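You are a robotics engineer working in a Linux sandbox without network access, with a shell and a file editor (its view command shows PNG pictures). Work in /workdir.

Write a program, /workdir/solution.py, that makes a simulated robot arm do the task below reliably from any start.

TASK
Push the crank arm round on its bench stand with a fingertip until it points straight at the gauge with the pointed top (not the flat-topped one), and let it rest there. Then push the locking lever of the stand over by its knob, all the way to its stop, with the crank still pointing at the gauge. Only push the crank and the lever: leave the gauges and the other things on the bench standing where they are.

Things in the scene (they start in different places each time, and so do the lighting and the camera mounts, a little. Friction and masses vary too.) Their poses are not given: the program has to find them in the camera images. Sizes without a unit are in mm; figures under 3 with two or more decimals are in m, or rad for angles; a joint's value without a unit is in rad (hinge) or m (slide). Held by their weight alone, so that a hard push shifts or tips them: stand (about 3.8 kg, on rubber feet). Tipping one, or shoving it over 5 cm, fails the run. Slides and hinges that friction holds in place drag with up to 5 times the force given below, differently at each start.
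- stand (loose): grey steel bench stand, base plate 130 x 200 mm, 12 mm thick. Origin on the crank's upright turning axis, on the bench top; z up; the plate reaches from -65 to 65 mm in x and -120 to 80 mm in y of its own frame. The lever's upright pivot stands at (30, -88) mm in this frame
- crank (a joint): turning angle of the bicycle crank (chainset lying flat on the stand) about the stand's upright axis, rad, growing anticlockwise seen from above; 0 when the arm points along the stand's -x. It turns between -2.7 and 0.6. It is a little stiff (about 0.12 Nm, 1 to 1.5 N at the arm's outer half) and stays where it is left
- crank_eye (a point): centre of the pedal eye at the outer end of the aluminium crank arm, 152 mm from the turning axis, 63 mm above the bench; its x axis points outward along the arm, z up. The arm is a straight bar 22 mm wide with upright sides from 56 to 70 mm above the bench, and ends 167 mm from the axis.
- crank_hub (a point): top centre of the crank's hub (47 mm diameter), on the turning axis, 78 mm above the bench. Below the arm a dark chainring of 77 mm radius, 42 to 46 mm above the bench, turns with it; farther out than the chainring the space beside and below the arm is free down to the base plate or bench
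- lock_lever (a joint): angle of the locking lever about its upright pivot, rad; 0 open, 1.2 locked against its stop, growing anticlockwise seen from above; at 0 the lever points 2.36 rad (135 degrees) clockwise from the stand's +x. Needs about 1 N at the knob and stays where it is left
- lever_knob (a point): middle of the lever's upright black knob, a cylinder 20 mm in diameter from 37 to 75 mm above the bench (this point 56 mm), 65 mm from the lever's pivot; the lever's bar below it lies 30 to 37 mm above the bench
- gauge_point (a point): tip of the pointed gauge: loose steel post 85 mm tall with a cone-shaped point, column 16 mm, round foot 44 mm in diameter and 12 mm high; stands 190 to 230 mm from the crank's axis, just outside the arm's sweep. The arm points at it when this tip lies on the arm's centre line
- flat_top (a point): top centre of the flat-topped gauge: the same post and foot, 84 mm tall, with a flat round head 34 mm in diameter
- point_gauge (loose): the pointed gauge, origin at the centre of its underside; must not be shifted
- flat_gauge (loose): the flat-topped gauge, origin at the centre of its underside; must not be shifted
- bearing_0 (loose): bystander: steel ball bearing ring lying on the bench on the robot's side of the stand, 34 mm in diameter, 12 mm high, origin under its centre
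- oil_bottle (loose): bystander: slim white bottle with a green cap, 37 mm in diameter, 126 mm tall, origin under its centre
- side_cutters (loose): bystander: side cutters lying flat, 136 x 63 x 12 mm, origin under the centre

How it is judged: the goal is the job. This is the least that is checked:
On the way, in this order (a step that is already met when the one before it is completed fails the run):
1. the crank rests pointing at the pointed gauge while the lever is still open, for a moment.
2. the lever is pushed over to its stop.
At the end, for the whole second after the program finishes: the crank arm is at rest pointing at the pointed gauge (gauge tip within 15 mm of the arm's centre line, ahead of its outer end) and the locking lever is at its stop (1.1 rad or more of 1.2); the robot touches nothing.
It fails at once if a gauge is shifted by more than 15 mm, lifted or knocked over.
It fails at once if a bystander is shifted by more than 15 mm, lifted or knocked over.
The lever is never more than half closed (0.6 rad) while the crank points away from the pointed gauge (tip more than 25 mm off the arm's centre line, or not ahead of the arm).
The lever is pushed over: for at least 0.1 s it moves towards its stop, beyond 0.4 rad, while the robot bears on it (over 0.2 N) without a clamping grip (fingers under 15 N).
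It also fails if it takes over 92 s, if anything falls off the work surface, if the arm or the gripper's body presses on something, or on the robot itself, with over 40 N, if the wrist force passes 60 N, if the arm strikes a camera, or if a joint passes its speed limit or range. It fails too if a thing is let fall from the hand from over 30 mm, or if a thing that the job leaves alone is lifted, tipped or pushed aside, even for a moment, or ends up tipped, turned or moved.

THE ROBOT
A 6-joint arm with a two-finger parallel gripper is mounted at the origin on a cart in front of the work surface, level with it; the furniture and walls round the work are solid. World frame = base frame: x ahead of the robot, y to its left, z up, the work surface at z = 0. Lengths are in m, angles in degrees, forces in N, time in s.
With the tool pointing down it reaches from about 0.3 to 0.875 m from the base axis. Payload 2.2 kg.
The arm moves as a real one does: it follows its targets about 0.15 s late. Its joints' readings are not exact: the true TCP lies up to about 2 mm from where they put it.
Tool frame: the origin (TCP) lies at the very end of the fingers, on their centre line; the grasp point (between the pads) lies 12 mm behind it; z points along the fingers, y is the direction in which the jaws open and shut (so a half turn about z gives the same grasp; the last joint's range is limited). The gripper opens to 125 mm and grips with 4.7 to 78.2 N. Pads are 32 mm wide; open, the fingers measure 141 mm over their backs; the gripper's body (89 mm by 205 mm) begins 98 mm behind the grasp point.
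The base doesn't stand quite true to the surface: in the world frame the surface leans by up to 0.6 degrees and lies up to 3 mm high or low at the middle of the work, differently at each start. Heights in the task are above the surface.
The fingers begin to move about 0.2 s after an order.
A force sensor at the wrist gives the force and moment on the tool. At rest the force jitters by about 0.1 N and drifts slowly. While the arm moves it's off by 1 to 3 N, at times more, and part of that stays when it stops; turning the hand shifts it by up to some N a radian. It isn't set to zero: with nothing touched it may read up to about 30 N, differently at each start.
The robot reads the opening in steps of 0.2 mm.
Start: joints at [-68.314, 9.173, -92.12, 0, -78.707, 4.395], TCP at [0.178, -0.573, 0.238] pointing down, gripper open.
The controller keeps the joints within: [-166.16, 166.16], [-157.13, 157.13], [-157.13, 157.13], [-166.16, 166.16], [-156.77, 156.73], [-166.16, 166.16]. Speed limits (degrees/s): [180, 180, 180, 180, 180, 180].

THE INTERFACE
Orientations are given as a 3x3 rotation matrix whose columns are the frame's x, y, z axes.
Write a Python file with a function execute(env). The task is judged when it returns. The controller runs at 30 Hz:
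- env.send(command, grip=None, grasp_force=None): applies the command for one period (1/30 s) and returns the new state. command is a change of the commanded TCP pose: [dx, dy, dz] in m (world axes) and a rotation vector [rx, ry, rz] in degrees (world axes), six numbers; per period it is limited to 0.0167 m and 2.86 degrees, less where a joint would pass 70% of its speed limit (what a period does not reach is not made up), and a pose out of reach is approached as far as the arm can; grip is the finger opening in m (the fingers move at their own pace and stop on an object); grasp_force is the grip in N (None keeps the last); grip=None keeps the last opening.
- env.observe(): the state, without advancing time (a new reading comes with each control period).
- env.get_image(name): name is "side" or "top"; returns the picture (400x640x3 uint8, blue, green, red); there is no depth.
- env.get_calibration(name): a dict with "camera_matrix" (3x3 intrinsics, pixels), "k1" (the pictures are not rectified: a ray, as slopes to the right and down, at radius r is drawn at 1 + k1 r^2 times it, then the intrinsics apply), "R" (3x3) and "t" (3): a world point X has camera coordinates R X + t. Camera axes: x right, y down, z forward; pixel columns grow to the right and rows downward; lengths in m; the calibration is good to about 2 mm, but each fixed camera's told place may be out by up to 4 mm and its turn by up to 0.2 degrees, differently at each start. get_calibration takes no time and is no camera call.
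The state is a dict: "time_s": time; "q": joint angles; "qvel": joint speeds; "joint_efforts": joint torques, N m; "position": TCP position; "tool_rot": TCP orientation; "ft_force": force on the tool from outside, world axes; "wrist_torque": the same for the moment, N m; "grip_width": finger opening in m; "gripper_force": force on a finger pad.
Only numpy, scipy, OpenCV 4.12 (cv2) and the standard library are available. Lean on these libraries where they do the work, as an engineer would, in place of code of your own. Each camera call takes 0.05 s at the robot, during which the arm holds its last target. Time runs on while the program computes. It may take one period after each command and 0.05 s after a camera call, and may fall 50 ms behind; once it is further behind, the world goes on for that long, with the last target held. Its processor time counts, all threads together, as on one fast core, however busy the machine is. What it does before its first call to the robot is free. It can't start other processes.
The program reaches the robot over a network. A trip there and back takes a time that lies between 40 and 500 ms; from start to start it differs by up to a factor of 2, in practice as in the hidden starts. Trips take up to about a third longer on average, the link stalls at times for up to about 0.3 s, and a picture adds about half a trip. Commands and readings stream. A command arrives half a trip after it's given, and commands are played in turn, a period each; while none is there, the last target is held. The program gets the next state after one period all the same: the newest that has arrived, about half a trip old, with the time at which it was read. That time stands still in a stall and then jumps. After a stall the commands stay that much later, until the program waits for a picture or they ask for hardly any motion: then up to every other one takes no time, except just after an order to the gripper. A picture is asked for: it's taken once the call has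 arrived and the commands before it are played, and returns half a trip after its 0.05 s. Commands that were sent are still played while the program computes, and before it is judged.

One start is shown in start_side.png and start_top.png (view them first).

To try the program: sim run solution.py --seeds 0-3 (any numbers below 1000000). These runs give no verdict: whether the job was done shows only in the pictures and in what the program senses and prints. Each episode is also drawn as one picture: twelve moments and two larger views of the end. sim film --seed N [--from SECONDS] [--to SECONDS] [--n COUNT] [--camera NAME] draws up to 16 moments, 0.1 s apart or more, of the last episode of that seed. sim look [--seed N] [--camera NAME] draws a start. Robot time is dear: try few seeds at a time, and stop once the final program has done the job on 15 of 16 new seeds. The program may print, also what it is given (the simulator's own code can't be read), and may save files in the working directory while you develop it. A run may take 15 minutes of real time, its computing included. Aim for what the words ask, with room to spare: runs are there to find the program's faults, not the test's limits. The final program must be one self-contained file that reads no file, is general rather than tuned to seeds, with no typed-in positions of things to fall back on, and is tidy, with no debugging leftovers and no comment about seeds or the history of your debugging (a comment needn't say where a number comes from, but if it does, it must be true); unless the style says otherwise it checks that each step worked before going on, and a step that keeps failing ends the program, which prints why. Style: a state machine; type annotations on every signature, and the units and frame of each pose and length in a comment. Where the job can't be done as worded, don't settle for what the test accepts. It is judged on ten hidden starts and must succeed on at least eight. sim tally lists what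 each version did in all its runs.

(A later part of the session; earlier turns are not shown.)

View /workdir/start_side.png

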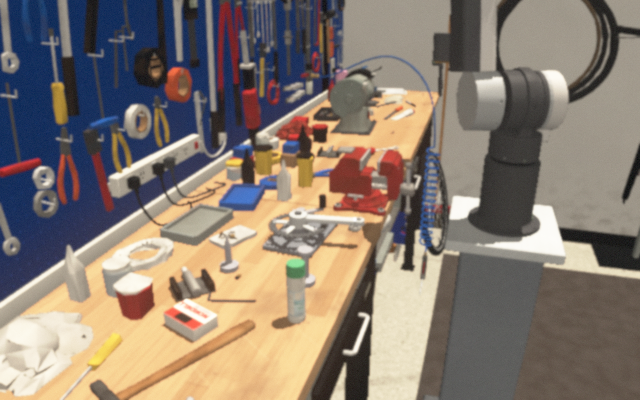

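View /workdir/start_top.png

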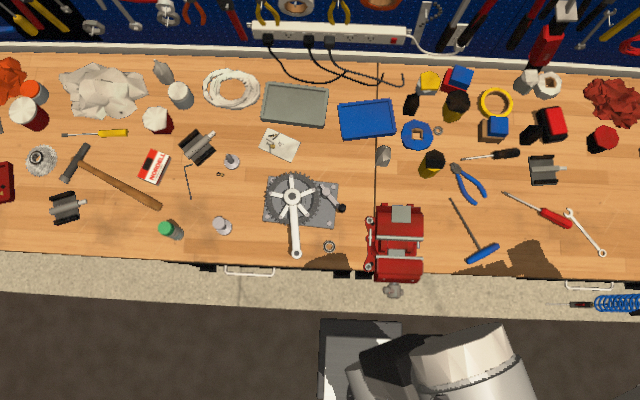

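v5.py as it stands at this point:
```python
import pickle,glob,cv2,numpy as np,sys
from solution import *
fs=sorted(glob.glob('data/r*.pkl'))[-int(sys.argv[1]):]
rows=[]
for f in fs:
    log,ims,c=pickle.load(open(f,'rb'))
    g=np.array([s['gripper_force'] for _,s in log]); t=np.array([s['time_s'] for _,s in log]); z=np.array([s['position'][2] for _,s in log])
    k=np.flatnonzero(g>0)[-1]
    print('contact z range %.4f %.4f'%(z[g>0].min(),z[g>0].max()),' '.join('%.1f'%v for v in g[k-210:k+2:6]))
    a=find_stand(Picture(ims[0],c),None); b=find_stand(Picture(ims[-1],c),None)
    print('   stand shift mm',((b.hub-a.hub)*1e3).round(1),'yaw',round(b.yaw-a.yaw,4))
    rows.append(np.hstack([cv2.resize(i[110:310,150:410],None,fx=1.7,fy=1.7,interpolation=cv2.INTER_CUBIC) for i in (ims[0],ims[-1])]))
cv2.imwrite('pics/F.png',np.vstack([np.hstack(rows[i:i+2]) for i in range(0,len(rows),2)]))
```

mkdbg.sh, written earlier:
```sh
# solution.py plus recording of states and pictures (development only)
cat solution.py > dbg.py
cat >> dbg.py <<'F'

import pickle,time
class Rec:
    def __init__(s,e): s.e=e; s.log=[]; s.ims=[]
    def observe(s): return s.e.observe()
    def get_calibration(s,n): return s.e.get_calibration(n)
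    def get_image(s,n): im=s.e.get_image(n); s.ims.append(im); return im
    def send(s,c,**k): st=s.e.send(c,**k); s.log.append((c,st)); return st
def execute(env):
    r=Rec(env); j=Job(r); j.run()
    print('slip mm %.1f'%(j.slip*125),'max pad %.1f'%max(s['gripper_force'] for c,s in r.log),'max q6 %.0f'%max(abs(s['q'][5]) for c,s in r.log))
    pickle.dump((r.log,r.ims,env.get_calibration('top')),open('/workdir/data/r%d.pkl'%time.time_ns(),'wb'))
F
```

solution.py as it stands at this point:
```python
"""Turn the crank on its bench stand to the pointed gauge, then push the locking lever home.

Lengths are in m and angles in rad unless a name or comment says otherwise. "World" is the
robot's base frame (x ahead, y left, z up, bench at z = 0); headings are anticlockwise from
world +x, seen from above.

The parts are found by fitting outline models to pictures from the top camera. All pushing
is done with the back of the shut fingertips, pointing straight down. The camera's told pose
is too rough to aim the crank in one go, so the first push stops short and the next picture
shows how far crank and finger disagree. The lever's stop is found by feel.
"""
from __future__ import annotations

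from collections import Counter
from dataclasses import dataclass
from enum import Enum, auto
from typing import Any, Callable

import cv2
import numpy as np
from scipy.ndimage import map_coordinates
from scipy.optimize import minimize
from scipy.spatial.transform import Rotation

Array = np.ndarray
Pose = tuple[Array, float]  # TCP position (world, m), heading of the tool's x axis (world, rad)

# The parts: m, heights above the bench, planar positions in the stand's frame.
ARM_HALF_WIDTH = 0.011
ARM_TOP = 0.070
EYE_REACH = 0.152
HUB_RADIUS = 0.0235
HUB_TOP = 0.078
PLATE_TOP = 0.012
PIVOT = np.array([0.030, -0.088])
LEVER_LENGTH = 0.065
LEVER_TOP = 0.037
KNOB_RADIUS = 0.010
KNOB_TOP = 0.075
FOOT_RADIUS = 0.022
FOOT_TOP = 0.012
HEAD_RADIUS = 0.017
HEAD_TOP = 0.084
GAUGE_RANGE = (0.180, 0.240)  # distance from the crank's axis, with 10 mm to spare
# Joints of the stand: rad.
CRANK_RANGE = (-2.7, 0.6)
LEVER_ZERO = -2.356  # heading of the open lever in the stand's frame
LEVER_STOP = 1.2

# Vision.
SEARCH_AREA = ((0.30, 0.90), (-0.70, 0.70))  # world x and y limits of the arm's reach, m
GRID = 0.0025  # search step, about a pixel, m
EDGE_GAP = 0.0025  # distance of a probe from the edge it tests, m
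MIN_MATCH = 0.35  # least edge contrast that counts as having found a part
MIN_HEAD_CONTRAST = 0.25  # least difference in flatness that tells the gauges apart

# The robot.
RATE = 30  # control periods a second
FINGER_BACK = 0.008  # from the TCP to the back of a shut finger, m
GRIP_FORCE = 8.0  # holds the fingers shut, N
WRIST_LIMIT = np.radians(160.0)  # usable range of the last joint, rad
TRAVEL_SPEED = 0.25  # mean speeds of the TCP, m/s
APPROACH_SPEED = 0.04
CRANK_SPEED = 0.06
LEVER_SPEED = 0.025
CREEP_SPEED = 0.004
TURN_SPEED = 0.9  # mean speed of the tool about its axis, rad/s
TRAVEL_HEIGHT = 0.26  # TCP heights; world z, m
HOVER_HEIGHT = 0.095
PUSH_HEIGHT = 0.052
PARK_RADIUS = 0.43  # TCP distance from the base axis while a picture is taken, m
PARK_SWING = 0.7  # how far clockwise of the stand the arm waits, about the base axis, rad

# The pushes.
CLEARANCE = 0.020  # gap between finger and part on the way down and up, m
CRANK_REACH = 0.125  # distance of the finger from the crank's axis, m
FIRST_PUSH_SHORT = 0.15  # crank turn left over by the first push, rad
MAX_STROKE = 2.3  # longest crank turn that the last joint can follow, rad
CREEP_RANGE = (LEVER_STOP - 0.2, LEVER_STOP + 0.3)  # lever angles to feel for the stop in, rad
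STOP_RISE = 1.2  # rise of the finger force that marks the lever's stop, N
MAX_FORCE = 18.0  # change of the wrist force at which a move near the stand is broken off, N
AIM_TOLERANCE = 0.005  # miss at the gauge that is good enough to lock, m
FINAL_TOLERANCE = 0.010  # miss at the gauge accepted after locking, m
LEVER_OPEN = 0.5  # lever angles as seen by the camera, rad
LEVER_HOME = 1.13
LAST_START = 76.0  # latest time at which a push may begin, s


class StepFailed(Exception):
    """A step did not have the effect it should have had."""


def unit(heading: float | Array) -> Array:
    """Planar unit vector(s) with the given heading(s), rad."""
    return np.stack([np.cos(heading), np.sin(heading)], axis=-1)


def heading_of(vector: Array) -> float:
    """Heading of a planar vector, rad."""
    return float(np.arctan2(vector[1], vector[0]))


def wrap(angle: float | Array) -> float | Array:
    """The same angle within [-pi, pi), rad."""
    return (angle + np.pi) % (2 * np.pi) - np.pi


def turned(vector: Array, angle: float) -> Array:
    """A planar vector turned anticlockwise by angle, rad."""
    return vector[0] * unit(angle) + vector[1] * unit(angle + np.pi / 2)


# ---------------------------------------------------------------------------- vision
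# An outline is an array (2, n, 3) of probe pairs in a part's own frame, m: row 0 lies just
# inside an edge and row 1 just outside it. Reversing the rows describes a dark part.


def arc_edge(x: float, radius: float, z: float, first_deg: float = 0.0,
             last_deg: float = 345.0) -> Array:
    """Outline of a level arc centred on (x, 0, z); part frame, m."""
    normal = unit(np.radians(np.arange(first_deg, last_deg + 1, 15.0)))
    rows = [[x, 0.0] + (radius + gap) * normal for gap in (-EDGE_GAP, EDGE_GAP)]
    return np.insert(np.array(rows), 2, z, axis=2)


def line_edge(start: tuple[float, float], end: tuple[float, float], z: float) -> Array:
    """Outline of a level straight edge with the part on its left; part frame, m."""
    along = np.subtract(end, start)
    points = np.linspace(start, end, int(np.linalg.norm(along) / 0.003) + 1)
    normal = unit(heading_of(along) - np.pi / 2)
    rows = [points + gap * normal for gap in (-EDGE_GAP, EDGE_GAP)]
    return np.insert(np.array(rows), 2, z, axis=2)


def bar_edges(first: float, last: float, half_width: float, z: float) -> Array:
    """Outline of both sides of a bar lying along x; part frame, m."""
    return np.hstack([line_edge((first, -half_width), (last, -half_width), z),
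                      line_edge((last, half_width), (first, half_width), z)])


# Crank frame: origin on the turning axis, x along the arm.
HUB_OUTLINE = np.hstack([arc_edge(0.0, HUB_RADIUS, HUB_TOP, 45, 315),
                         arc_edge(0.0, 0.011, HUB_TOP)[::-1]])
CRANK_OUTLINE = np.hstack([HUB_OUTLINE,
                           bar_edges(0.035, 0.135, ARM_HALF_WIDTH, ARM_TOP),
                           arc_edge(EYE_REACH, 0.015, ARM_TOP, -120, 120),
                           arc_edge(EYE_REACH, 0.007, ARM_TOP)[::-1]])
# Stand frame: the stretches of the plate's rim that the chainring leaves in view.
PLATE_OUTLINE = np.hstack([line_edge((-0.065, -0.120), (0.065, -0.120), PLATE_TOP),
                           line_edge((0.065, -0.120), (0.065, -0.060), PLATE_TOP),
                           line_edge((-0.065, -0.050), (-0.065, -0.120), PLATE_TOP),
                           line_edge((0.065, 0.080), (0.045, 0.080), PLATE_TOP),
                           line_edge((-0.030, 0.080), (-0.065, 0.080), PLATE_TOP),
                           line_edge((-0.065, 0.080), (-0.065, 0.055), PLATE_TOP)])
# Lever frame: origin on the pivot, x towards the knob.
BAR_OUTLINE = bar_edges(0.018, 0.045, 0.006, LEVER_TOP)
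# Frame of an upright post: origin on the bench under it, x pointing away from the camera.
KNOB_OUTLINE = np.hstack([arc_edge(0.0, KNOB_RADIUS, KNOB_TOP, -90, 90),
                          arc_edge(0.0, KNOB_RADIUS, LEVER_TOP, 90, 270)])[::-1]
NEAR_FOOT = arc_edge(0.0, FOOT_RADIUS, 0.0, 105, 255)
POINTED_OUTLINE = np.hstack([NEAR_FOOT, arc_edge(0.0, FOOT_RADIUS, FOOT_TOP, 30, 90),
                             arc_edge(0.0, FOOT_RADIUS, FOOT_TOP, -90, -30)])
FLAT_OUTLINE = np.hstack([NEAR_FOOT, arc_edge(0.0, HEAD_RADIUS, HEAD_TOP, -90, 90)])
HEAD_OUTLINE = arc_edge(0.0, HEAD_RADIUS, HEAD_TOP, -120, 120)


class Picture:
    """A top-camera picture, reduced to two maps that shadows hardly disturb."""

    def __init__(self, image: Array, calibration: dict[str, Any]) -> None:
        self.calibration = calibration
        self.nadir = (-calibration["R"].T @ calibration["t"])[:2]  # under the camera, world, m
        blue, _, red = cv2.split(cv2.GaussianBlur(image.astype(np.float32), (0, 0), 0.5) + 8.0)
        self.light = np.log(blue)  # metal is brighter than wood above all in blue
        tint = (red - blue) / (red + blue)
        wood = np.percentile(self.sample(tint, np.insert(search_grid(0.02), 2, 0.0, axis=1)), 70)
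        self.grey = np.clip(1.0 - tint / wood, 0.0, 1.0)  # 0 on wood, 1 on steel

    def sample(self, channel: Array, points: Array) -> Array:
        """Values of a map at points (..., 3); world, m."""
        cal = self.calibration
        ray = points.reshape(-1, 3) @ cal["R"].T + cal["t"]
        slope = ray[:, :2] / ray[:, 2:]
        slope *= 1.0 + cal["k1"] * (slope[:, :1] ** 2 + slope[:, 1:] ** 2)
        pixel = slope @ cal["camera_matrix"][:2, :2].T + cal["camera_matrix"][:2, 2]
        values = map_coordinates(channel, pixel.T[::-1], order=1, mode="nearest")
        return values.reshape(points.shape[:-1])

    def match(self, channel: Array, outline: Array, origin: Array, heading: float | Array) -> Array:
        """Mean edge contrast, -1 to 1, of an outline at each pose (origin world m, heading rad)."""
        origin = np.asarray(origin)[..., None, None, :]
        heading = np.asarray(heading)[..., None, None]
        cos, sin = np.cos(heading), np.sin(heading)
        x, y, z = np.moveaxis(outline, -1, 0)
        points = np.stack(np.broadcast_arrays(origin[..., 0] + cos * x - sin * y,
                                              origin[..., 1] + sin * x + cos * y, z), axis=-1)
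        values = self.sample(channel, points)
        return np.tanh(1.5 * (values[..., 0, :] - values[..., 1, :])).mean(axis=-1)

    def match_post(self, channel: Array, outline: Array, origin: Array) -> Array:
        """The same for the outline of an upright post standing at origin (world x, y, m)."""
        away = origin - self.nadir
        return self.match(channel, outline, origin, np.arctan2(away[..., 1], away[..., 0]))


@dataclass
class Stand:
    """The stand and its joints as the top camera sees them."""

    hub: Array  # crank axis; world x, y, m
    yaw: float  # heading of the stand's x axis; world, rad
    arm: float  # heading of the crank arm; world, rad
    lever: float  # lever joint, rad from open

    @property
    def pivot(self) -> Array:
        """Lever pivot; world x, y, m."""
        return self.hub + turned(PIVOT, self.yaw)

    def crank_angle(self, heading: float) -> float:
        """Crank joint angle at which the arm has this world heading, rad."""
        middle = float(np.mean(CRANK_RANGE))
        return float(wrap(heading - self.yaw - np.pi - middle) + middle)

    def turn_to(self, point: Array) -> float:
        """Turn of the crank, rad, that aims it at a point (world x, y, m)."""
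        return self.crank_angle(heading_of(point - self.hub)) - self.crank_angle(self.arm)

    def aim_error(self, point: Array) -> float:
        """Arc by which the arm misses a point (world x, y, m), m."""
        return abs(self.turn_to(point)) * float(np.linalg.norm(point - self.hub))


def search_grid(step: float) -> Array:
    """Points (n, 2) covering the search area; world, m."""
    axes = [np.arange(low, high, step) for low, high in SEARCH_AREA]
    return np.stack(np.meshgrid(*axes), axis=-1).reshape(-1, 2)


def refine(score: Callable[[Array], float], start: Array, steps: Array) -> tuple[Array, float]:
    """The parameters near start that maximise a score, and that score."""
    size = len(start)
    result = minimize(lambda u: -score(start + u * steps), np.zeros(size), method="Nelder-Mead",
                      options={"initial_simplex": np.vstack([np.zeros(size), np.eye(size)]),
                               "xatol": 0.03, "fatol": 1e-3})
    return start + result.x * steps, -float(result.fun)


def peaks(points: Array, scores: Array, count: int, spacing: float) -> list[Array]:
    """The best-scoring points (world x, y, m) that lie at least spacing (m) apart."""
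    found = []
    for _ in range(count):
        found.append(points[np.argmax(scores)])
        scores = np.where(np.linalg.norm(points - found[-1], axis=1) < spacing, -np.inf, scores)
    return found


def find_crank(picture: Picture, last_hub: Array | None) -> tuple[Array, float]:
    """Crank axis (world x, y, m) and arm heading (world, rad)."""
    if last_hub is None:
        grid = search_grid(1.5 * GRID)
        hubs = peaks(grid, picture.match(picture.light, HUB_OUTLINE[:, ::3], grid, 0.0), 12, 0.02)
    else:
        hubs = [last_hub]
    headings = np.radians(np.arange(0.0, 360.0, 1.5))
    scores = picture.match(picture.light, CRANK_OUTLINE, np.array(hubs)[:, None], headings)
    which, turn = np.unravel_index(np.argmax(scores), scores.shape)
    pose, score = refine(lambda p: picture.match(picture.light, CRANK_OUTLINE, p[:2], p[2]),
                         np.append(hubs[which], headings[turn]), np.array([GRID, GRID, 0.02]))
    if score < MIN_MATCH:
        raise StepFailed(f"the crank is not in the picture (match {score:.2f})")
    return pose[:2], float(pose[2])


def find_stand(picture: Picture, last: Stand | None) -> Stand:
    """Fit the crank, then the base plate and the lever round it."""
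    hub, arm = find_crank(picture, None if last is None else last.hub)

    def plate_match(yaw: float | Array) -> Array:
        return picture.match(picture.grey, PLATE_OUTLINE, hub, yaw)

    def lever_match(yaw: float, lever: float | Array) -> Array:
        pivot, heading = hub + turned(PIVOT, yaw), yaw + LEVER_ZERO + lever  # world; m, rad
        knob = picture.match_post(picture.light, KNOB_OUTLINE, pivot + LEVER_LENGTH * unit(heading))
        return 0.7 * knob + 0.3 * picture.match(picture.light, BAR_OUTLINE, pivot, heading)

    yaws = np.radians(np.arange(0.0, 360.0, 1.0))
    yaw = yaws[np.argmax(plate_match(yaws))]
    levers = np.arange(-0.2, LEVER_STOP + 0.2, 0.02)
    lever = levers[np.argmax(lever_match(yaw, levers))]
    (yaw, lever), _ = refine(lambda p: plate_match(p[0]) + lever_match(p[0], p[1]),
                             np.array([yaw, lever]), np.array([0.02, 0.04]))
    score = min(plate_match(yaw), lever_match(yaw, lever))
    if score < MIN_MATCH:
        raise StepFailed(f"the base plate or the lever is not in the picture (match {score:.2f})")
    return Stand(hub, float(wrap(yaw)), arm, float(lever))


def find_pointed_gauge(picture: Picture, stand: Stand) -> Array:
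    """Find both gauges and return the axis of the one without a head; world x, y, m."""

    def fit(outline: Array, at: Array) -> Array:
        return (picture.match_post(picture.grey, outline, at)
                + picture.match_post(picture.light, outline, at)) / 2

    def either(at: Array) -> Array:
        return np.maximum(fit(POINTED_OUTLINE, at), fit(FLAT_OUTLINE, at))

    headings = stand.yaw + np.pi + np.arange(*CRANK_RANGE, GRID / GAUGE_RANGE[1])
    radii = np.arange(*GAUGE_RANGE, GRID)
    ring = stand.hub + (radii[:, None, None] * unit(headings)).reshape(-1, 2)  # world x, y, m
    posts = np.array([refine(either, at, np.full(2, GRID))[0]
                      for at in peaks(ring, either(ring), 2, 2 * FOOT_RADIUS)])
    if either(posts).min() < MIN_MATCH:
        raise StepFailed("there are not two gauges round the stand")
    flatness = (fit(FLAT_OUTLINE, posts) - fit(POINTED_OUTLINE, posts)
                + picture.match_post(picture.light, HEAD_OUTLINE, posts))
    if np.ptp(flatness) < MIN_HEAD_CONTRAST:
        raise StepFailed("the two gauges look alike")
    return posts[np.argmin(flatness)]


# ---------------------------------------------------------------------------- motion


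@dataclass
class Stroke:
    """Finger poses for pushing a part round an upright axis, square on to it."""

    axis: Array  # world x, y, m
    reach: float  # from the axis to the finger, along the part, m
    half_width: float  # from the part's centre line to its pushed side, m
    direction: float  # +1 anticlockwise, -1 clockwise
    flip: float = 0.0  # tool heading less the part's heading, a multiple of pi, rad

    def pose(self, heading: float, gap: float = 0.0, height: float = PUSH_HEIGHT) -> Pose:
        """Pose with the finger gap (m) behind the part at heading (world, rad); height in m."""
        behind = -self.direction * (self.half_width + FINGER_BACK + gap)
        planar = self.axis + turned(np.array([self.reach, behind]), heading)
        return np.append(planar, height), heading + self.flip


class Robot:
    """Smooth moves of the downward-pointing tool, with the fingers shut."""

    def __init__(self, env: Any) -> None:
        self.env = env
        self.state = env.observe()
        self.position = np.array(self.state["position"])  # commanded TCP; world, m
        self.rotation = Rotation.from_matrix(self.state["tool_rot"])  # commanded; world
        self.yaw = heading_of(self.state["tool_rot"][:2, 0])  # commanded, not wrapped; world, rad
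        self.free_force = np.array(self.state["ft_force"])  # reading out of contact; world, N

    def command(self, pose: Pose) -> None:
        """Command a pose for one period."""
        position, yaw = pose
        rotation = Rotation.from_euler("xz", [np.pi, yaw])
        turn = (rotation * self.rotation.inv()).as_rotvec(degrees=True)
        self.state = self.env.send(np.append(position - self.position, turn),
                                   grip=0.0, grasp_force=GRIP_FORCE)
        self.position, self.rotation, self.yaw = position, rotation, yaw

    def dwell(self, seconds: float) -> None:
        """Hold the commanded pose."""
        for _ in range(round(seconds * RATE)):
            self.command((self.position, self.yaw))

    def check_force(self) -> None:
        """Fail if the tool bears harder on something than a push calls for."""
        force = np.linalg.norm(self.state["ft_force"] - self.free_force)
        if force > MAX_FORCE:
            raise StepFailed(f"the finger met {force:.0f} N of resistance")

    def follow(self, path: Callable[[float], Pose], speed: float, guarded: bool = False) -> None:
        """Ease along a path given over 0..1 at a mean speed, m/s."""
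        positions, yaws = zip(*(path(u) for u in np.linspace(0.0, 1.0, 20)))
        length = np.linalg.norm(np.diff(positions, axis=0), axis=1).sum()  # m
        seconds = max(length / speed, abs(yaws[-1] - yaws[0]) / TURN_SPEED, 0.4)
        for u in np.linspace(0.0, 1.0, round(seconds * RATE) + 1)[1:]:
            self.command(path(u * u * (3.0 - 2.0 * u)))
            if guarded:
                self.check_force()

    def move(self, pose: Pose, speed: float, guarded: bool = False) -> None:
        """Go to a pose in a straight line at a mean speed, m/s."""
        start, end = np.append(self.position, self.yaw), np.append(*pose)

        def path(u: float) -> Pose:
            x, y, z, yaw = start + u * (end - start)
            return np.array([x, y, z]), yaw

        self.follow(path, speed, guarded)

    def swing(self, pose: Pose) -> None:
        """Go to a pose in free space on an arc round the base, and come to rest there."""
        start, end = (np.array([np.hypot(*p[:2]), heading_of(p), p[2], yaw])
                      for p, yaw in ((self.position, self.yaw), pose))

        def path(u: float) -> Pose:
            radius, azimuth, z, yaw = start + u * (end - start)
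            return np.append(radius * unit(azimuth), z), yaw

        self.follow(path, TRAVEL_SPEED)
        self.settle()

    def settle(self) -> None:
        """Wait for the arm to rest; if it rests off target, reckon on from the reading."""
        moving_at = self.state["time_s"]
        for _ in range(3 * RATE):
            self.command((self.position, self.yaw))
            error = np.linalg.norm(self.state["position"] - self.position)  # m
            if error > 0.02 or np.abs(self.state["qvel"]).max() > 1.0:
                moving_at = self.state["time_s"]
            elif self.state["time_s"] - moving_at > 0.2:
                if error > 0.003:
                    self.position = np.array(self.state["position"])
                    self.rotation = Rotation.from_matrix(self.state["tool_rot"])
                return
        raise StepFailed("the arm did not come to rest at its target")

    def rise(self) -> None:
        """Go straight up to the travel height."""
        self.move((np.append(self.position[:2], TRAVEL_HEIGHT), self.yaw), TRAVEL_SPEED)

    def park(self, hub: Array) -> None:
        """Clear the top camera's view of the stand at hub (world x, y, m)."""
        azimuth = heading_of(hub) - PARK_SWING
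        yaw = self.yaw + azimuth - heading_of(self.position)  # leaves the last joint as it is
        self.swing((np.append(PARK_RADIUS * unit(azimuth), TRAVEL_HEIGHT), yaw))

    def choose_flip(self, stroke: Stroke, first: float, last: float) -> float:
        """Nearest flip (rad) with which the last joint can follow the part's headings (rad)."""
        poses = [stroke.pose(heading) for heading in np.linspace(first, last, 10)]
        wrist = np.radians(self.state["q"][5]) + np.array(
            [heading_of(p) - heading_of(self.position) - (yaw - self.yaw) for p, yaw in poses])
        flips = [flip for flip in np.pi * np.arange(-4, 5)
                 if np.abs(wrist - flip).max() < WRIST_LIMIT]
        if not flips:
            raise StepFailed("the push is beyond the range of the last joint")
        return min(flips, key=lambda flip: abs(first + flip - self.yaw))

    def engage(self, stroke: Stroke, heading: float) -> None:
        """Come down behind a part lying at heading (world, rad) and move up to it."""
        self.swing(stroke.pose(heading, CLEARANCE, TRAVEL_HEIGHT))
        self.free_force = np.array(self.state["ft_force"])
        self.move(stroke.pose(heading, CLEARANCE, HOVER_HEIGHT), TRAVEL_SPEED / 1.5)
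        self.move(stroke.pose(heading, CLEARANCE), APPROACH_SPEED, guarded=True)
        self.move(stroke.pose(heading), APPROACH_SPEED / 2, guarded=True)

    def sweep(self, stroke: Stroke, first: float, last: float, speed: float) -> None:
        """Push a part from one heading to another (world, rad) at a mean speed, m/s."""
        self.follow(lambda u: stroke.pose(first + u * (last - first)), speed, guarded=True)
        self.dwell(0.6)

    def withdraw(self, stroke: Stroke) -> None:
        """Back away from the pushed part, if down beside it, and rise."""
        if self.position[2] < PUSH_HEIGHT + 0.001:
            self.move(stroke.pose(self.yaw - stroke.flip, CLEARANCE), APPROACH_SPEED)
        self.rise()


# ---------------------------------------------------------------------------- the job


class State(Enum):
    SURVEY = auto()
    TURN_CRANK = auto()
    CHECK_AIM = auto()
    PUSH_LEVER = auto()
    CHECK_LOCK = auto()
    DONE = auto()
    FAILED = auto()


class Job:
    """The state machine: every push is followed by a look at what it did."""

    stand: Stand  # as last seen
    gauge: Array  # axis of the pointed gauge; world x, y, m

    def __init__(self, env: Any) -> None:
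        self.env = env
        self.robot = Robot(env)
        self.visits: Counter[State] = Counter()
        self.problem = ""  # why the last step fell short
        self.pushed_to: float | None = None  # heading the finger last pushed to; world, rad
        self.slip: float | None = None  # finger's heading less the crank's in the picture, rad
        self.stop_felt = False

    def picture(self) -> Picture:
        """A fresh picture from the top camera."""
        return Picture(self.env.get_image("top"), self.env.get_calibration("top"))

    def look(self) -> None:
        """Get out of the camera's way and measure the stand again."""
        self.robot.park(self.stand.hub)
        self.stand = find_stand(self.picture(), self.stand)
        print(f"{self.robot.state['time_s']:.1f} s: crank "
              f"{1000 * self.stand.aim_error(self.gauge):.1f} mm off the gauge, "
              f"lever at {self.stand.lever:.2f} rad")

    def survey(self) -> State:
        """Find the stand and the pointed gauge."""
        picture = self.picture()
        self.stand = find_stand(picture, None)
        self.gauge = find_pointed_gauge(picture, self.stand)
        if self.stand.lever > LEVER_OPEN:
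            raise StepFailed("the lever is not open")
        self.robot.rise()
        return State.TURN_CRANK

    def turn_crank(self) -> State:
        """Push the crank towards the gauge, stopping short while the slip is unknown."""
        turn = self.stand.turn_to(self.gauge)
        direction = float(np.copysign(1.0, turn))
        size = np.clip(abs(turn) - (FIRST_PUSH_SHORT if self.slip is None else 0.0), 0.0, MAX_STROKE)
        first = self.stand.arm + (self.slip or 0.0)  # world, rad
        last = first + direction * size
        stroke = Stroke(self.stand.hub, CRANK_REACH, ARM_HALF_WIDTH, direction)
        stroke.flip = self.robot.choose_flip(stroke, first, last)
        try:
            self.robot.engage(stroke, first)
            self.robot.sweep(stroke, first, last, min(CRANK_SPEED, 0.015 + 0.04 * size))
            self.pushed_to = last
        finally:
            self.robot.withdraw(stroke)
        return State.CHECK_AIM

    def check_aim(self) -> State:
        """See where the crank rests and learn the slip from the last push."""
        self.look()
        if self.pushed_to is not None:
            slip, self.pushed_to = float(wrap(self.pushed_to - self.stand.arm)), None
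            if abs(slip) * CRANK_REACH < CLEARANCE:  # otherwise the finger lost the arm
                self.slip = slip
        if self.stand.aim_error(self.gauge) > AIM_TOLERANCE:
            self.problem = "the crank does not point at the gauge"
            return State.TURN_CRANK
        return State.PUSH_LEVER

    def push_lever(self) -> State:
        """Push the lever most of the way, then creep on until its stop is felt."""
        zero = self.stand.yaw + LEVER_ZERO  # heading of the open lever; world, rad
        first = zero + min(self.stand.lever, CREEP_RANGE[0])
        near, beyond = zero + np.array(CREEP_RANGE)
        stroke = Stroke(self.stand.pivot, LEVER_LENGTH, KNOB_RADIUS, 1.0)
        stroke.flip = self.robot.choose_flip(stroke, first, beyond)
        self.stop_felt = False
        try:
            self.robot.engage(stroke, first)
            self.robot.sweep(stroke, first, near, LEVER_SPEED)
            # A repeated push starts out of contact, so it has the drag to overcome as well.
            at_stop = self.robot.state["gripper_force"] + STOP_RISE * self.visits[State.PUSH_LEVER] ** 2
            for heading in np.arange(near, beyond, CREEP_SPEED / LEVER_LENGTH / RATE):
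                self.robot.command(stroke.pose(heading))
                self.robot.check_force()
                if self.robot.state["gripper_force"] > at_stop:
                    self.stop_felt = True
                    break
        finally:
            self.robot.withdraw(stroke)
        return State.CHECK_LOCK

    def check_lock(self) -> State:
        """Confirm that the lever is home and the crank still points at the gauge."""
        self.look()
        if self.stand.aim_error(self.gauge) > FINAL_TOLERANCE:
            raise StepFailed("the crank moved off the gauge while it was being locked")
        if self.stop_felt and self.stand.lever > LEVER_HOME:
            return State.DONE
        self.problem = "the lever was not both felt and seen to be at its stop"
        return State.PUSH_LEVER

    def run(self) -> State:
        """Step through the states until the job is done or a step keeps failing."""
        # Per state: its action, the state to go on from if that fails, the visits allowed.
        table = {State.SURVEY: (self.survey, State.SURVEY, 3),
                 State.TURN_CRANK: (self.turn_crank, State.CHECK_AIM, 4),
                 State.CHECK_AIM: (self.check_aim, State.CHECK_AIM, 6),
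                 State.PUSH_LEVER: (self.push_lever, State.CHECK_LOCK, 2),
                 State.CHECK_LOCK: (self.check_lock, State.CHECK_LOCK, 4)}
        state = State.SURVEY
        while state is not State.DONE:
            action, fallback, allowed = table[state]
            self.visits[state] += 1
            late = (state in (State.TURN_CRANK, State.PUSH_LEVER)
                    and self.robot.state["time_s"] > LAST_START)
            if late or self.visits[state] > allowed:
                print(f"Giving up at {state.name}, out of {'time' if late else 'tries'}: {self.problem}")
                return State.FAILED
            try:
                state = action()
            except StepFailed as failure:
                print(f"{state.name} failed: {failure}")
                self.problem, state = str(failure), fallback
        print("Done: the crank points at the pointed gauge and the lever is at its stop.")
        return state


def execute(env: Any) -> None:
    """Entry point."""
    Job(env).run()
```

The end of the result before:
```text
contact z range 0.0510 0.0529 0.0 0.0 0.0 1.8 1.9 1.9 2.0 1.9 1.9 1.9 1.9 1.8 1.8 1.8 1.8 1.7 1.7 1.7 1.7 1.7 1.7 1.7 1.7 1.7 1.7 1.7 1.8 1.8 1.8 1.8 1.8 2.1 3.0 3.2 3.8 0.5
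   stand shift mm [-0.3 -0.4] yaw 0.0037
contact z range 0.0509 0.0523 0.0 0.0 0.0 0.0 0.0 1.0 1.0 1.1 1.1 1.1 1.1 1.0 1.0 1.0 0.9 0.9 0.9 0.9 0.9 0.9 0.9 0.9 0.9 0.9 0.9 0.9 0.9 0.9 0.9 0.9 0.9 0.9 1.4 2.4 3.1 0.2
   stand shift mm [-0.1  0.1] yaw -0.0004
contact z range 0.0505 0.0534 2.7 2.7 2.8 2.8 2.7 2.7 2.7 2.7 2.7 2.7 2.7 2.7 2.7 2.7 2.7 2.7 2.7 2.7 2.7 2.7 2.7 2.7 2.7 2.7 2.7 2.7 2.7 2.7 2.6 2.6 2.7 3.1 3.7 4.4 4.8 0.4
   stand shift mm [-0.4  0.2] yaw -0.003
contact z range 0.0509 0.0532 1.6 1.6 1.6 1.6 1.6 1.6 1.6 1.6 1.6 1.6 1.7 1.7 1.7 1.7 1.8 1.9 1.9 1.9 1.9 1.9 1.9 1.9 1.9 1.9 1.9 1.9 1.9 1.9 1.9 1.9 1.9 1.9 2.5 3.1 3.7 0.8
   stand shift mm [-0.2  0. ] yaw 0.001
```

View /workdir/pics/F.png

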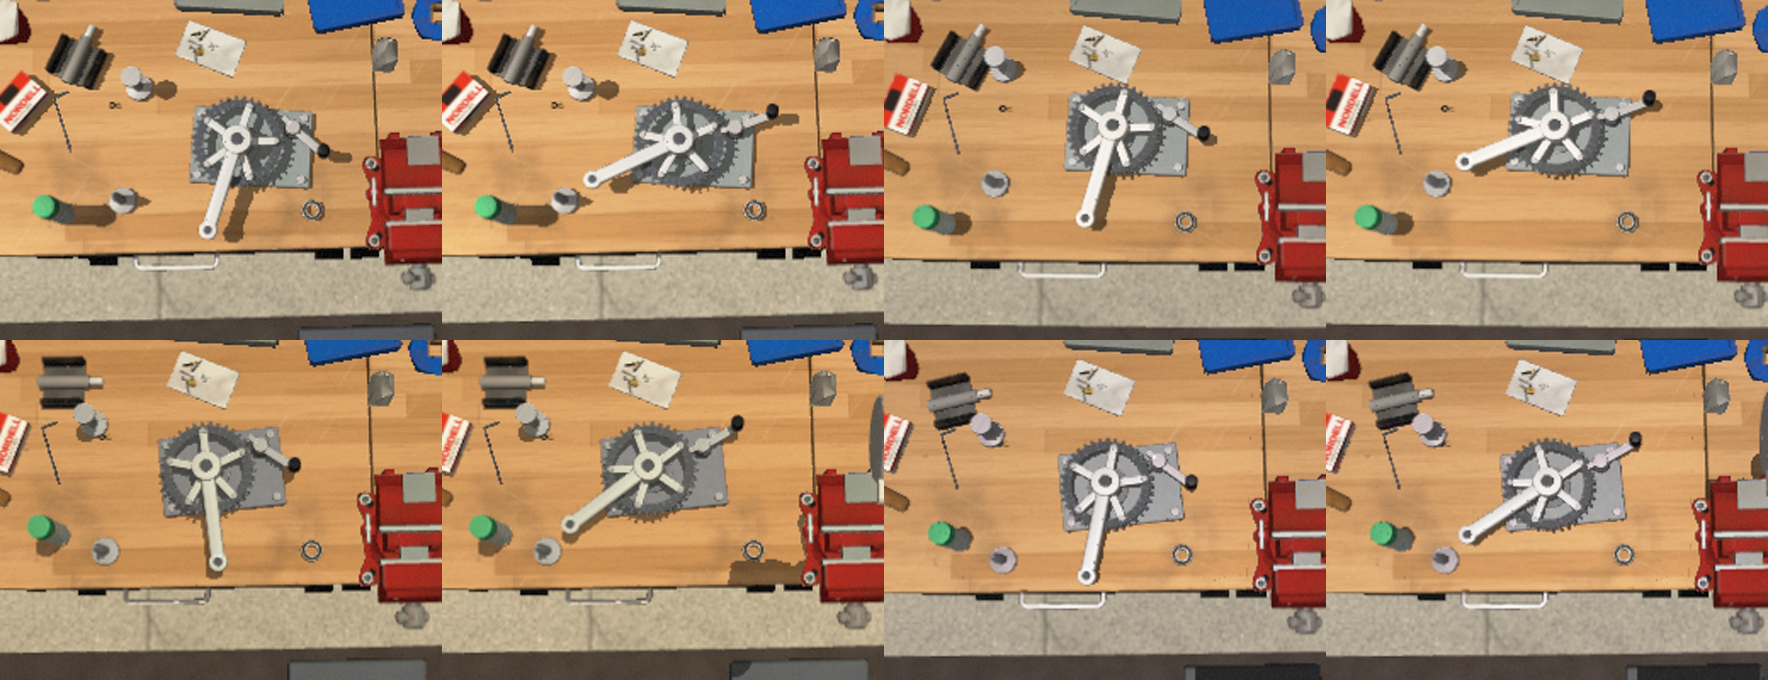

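```bash
cd /workdir; python3 - <<'E'
s=open('solution.py').read()
def R(a,b):
    global s
    assert s.count(a)==1,a
    s=s.replace(a,b)
R('''            # A repeated push starts out of contact, so it has the drag to overcome as well.
            at_stop = self.robot.state["gripper_force"] + STOP_RISE * self.visits[State.PUSH_LEVER] ** 2
''','''            self.drag = max(self.drag, self.robot.state["gripper_force"])
            at_stop = self.drag + STOP_RISE * self.visits[State.PUSH_LEVER]  # firmer on a retry, N
''')
R('''        self.stop_felt = False

    def picture''','''        self.drag = 0.0  # finger force that keeps the lever moving, N
        self.stop_felt = False

    def picture''')
R("LEVER_HOME = 1.13","LEVER_HOME = 1.15")
R('''    pose, score = refine(lambda p: picture.match(picture.light, CRANK_OUTLINE, p[:2], p[2]),
                         np.append(hubs[which], headings[turn]), np.array([GRID, GRID, 0.02]))
''','''
    def fit(pose: Array) -> float:  # pose: world x, y (m) and heading (rad)
        return float(picture.match(picture.light, CRANK_OUTLINE, pose[:2], pose[2]))

    pose = refine(fit, np.append(hubs[which], headings[turn]), np.array([GRID, GRID, 0.02]))
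    score = fit(pose)
''')
R('''-> tuple[Array, float]:
    """The parameters near start that maximise a score, and that score."""
    size = len(start)
    result = minimize(lambda u: -score(start + u * steps), np.zeros(size), method="Nelder-Mead",
''','''-> Array:
    """The parameters near start that maximise a score; steps gives the scale of each."""

    def cost(scaled: Array) -> float:
        return -score(start + scaled * steps)

    size = len(start)
    result = minimize(cost, np.zeros(size), method="Nelder-Mead",
''')
R("return start + result.x * steps, -float(result.fun)","return start + result.x * steps")
R("np.full(2, GRID))[0]","np.full(2, GRID))")
R('''    yaws = np.radians(''','''    def both(angles: Array) -> float:  # angles: stand yaw (world) and lever joint, rad
        return float(plate_match(angles[0]) + lever_match(angles[0], angles[1]))

    yaws = np.radians(''')
R('''    (yaw, lever), _ = refine(lambda p: plate_match(p[0]) + lever_match(p[0], p[1]),
                             np.array([yaw, lever]), np.array([0.02, 0.04]))
''','''    yaw, lever = refine(both, np.array([yaw, lever]), np.array([0.02, 0.04]))
''')
R('''        self.follow(lambda u: stroke.pose(first + u * (last - first)), speed, guarded=True)
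''','''
        def path(u: float) -> Pose:
            return stroke.pose(first + u * (last - first))

        self.follow(path, speed, guarded=True)
''')
R('''        size = np.clip(abs(turn) - (FIRST_PUSH_SHORT if self.slip is None else 0.0), 0.0, MAX_STROKE)
''','''        short = FIRST_PUSH_SHORT if self.slip is None else 0.0
        size = float(np.clip(abs(turn) - short, 0.0, MAX_STROKE))  # rad
        speed = min(CRANK_SPEED, NUDGE_SPEED + size * CRANK_REACH / 3.0)  # slower if short, m/s
''')
R("first, last, min(CRANK_SPEED, 0.015 + 0.04 * size))","first, last, speed)")
R("LEVER_SPEED = 0.025\n","NUDGE_SPEED = 0.015\nLEVER_SPEED = 0.025\n")
R('''                print(f"Giving up at {state.name}, out of {'time' if late else 'tries'}: {self.problem}")
''','''                lacking = "time" if late else "tries"
                print(f"Giving up at {state.name}, out of {lacking}: {self.problem}")
''')
R('''class State(Enum):
''','''class State(Enum):
    """The steps of the job."""

''')
s=s.replace("self.slip","self.offset").replace("the slip is","the offset is").replace("the slip from","the offset from").replace("slip, self.pushed_to","offset, self.pushed_to").replace("abs(slip)","abs(offset)").replace("= slip\n","= offset\n")
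open('solution.py','w').write(s)
E
grep -n "slip\|lambda" solution.py; sed -i 's/j.slip/j.offset/' mkdbg.sh; sh mkdbg.sh; sim run dbg.py --seeds 8-11 | grep -v drawn; python3 v5.py 4
```

View /workdir/pics/F.png

```text
451:        return min(flips, key=lambda flip: abs(first + flip - self.yaw))
seed 8: ran (48.69 s, 0.55 s of it while the program computed)
  peaks (forces smoothed over 0.04 s; joint_speed as a share of its limit): {'wrist_N': 7.95, 'joint_speed': 0.34}
  printed:
    17.4 s: crank 31.5 mm off the gauge, lever at 0.06 rad
    31.4 s: crank 0.4 mm off the gauge, lever at 0.06 rad
    47.0 s: crank 0.4 mm off the gauge, lever at 1.21 rad
    Done: the crank points at the pointed gauge and the lever is at its stop.
    slip mm -0.6 max pad 3.5 max q6 156
seed 9: ran (44.6 s, 0.41 s of it while the program computed)
  peaks (forces smoothed over 0.04 s; joint_speed as a share of its limit): {'wrist_N': 10.73, 'joint_speed': 0.22}
  printed:
    16.7 s: crank 24.0 mm off the gauge, lever at 0.00 rad
    28.1 s: crank 1.1 mm off the gauge, lever at 0.00 rad
    42.9 s: crank 1.1 mm off the gauge, lever at 1.23 rad
    Done: the crank points at the pointed gauge and the lever is at its stop.
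    slip mm 3.9 max pad 4.2 max q6 161
seed 10: ran (48.63 s, 0.45 s of it while the program computed)
  peaks (forces smoothed over 0.04 s; joint_speed as a share of its limit): {'wrist_N': 11.01, 'joint_speed': 0.34}
  printed:
    17.5 s: crank 32.6 mm off the gauge, lever at 0.18 rad
    31.6 s: crank 1.6 mm off the gauge, lever at 0.18 rad
    46.8 s: crank 1.6 mm off the gauge, lever at 1.22 rad
    Done: the crank points at the pointed gauge and the lever is at its stop.
    slip mm -0.7 max pad 4.6 max q6 159
seed 11: ran (51.33 s, 0.47 s of it while the program computed)
  peaks (forces smoothed over 0.04 s; joint_speed as a share of its limit): {'wrist_N': 12.04, 'joint_speed': 0.34}
  printed:
    17.5 s: crank 41.2 mm off the gauge, lever at 0.20 rad
    31.8 s: crank 0.1 mm off the gauge, lever at 0.20 rad
    49.5 s: crank 0.0 mm off the gauge, lever at 1.21 rad
    Done: the crank points at the pointed gauge and the lever is at its stop.
    slip mm -4.7 max pad 5.3 max q6 158
4 run
contact z range 0.0496 0.0522 0.0 2.0 2.1 2.1 2.1 2.2 2.2 2.3 2.3 2.3 2.3 2.3 2.3 2.3 2.4 2.4 2.3 2.4 2.4 2.4 2.3 2.3 2.3 2.3 2.3 2.3 2.3 2.3 2.3 2.3 2.3 2.7 3.3 4.1 4.6 0.1
   stand shift mm [-0.2  0.4] yaw -0.0047
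contact z range 0.0488 0.0526 2.0 2.0 2.0 2.0 2.0 2.0 1.9 1.9 1.9 1.9 1.9 1.9 1.8 1.8 1.8 1.8 1.8 1.8 1.8 1.8 1.8 1.8 1.8 1.8 1.8 1.8 1.8 1.8 1.8 1.8 1.8 2.5 3.1 3.7 4.2 0.1
   stand shift mm [-0.4 -0.2] yaw -0.004
contact z range 0.0503 0.0521 0.7 0.7 0.7 0.7 0.8 0.8 0.7 0.7 0.6 0.6 0.5 0.5 0.5 0.5 0.5 0.5 0.5 0.5 0.5 0.5 0.5 0.6 0.6 0.6 0.6 0.6 0.6 0.6 0.6 0.6 0.6 0.8 1.7 3.0 3.5 0.4
   stand shift mm [-0.4  0.5] yaw 0.0006
contact z range 0.0497 0.0524 2.6 2.6 2.6 2.6 2.6 2.6 2.6 2.7 2.7 2.7 2.7 2.6 2.7 2.7 2.6 2.6 2.6 2.7 2.7 2.7 2.7 2.7 2.7 2.7 2.6 2.6 2.6 2.6 2.6 2.6 2.8 3.4 4.1 4.8 5.1 0.1
   stand shift mm [-0.7  0. ] yaw 0.0035
```

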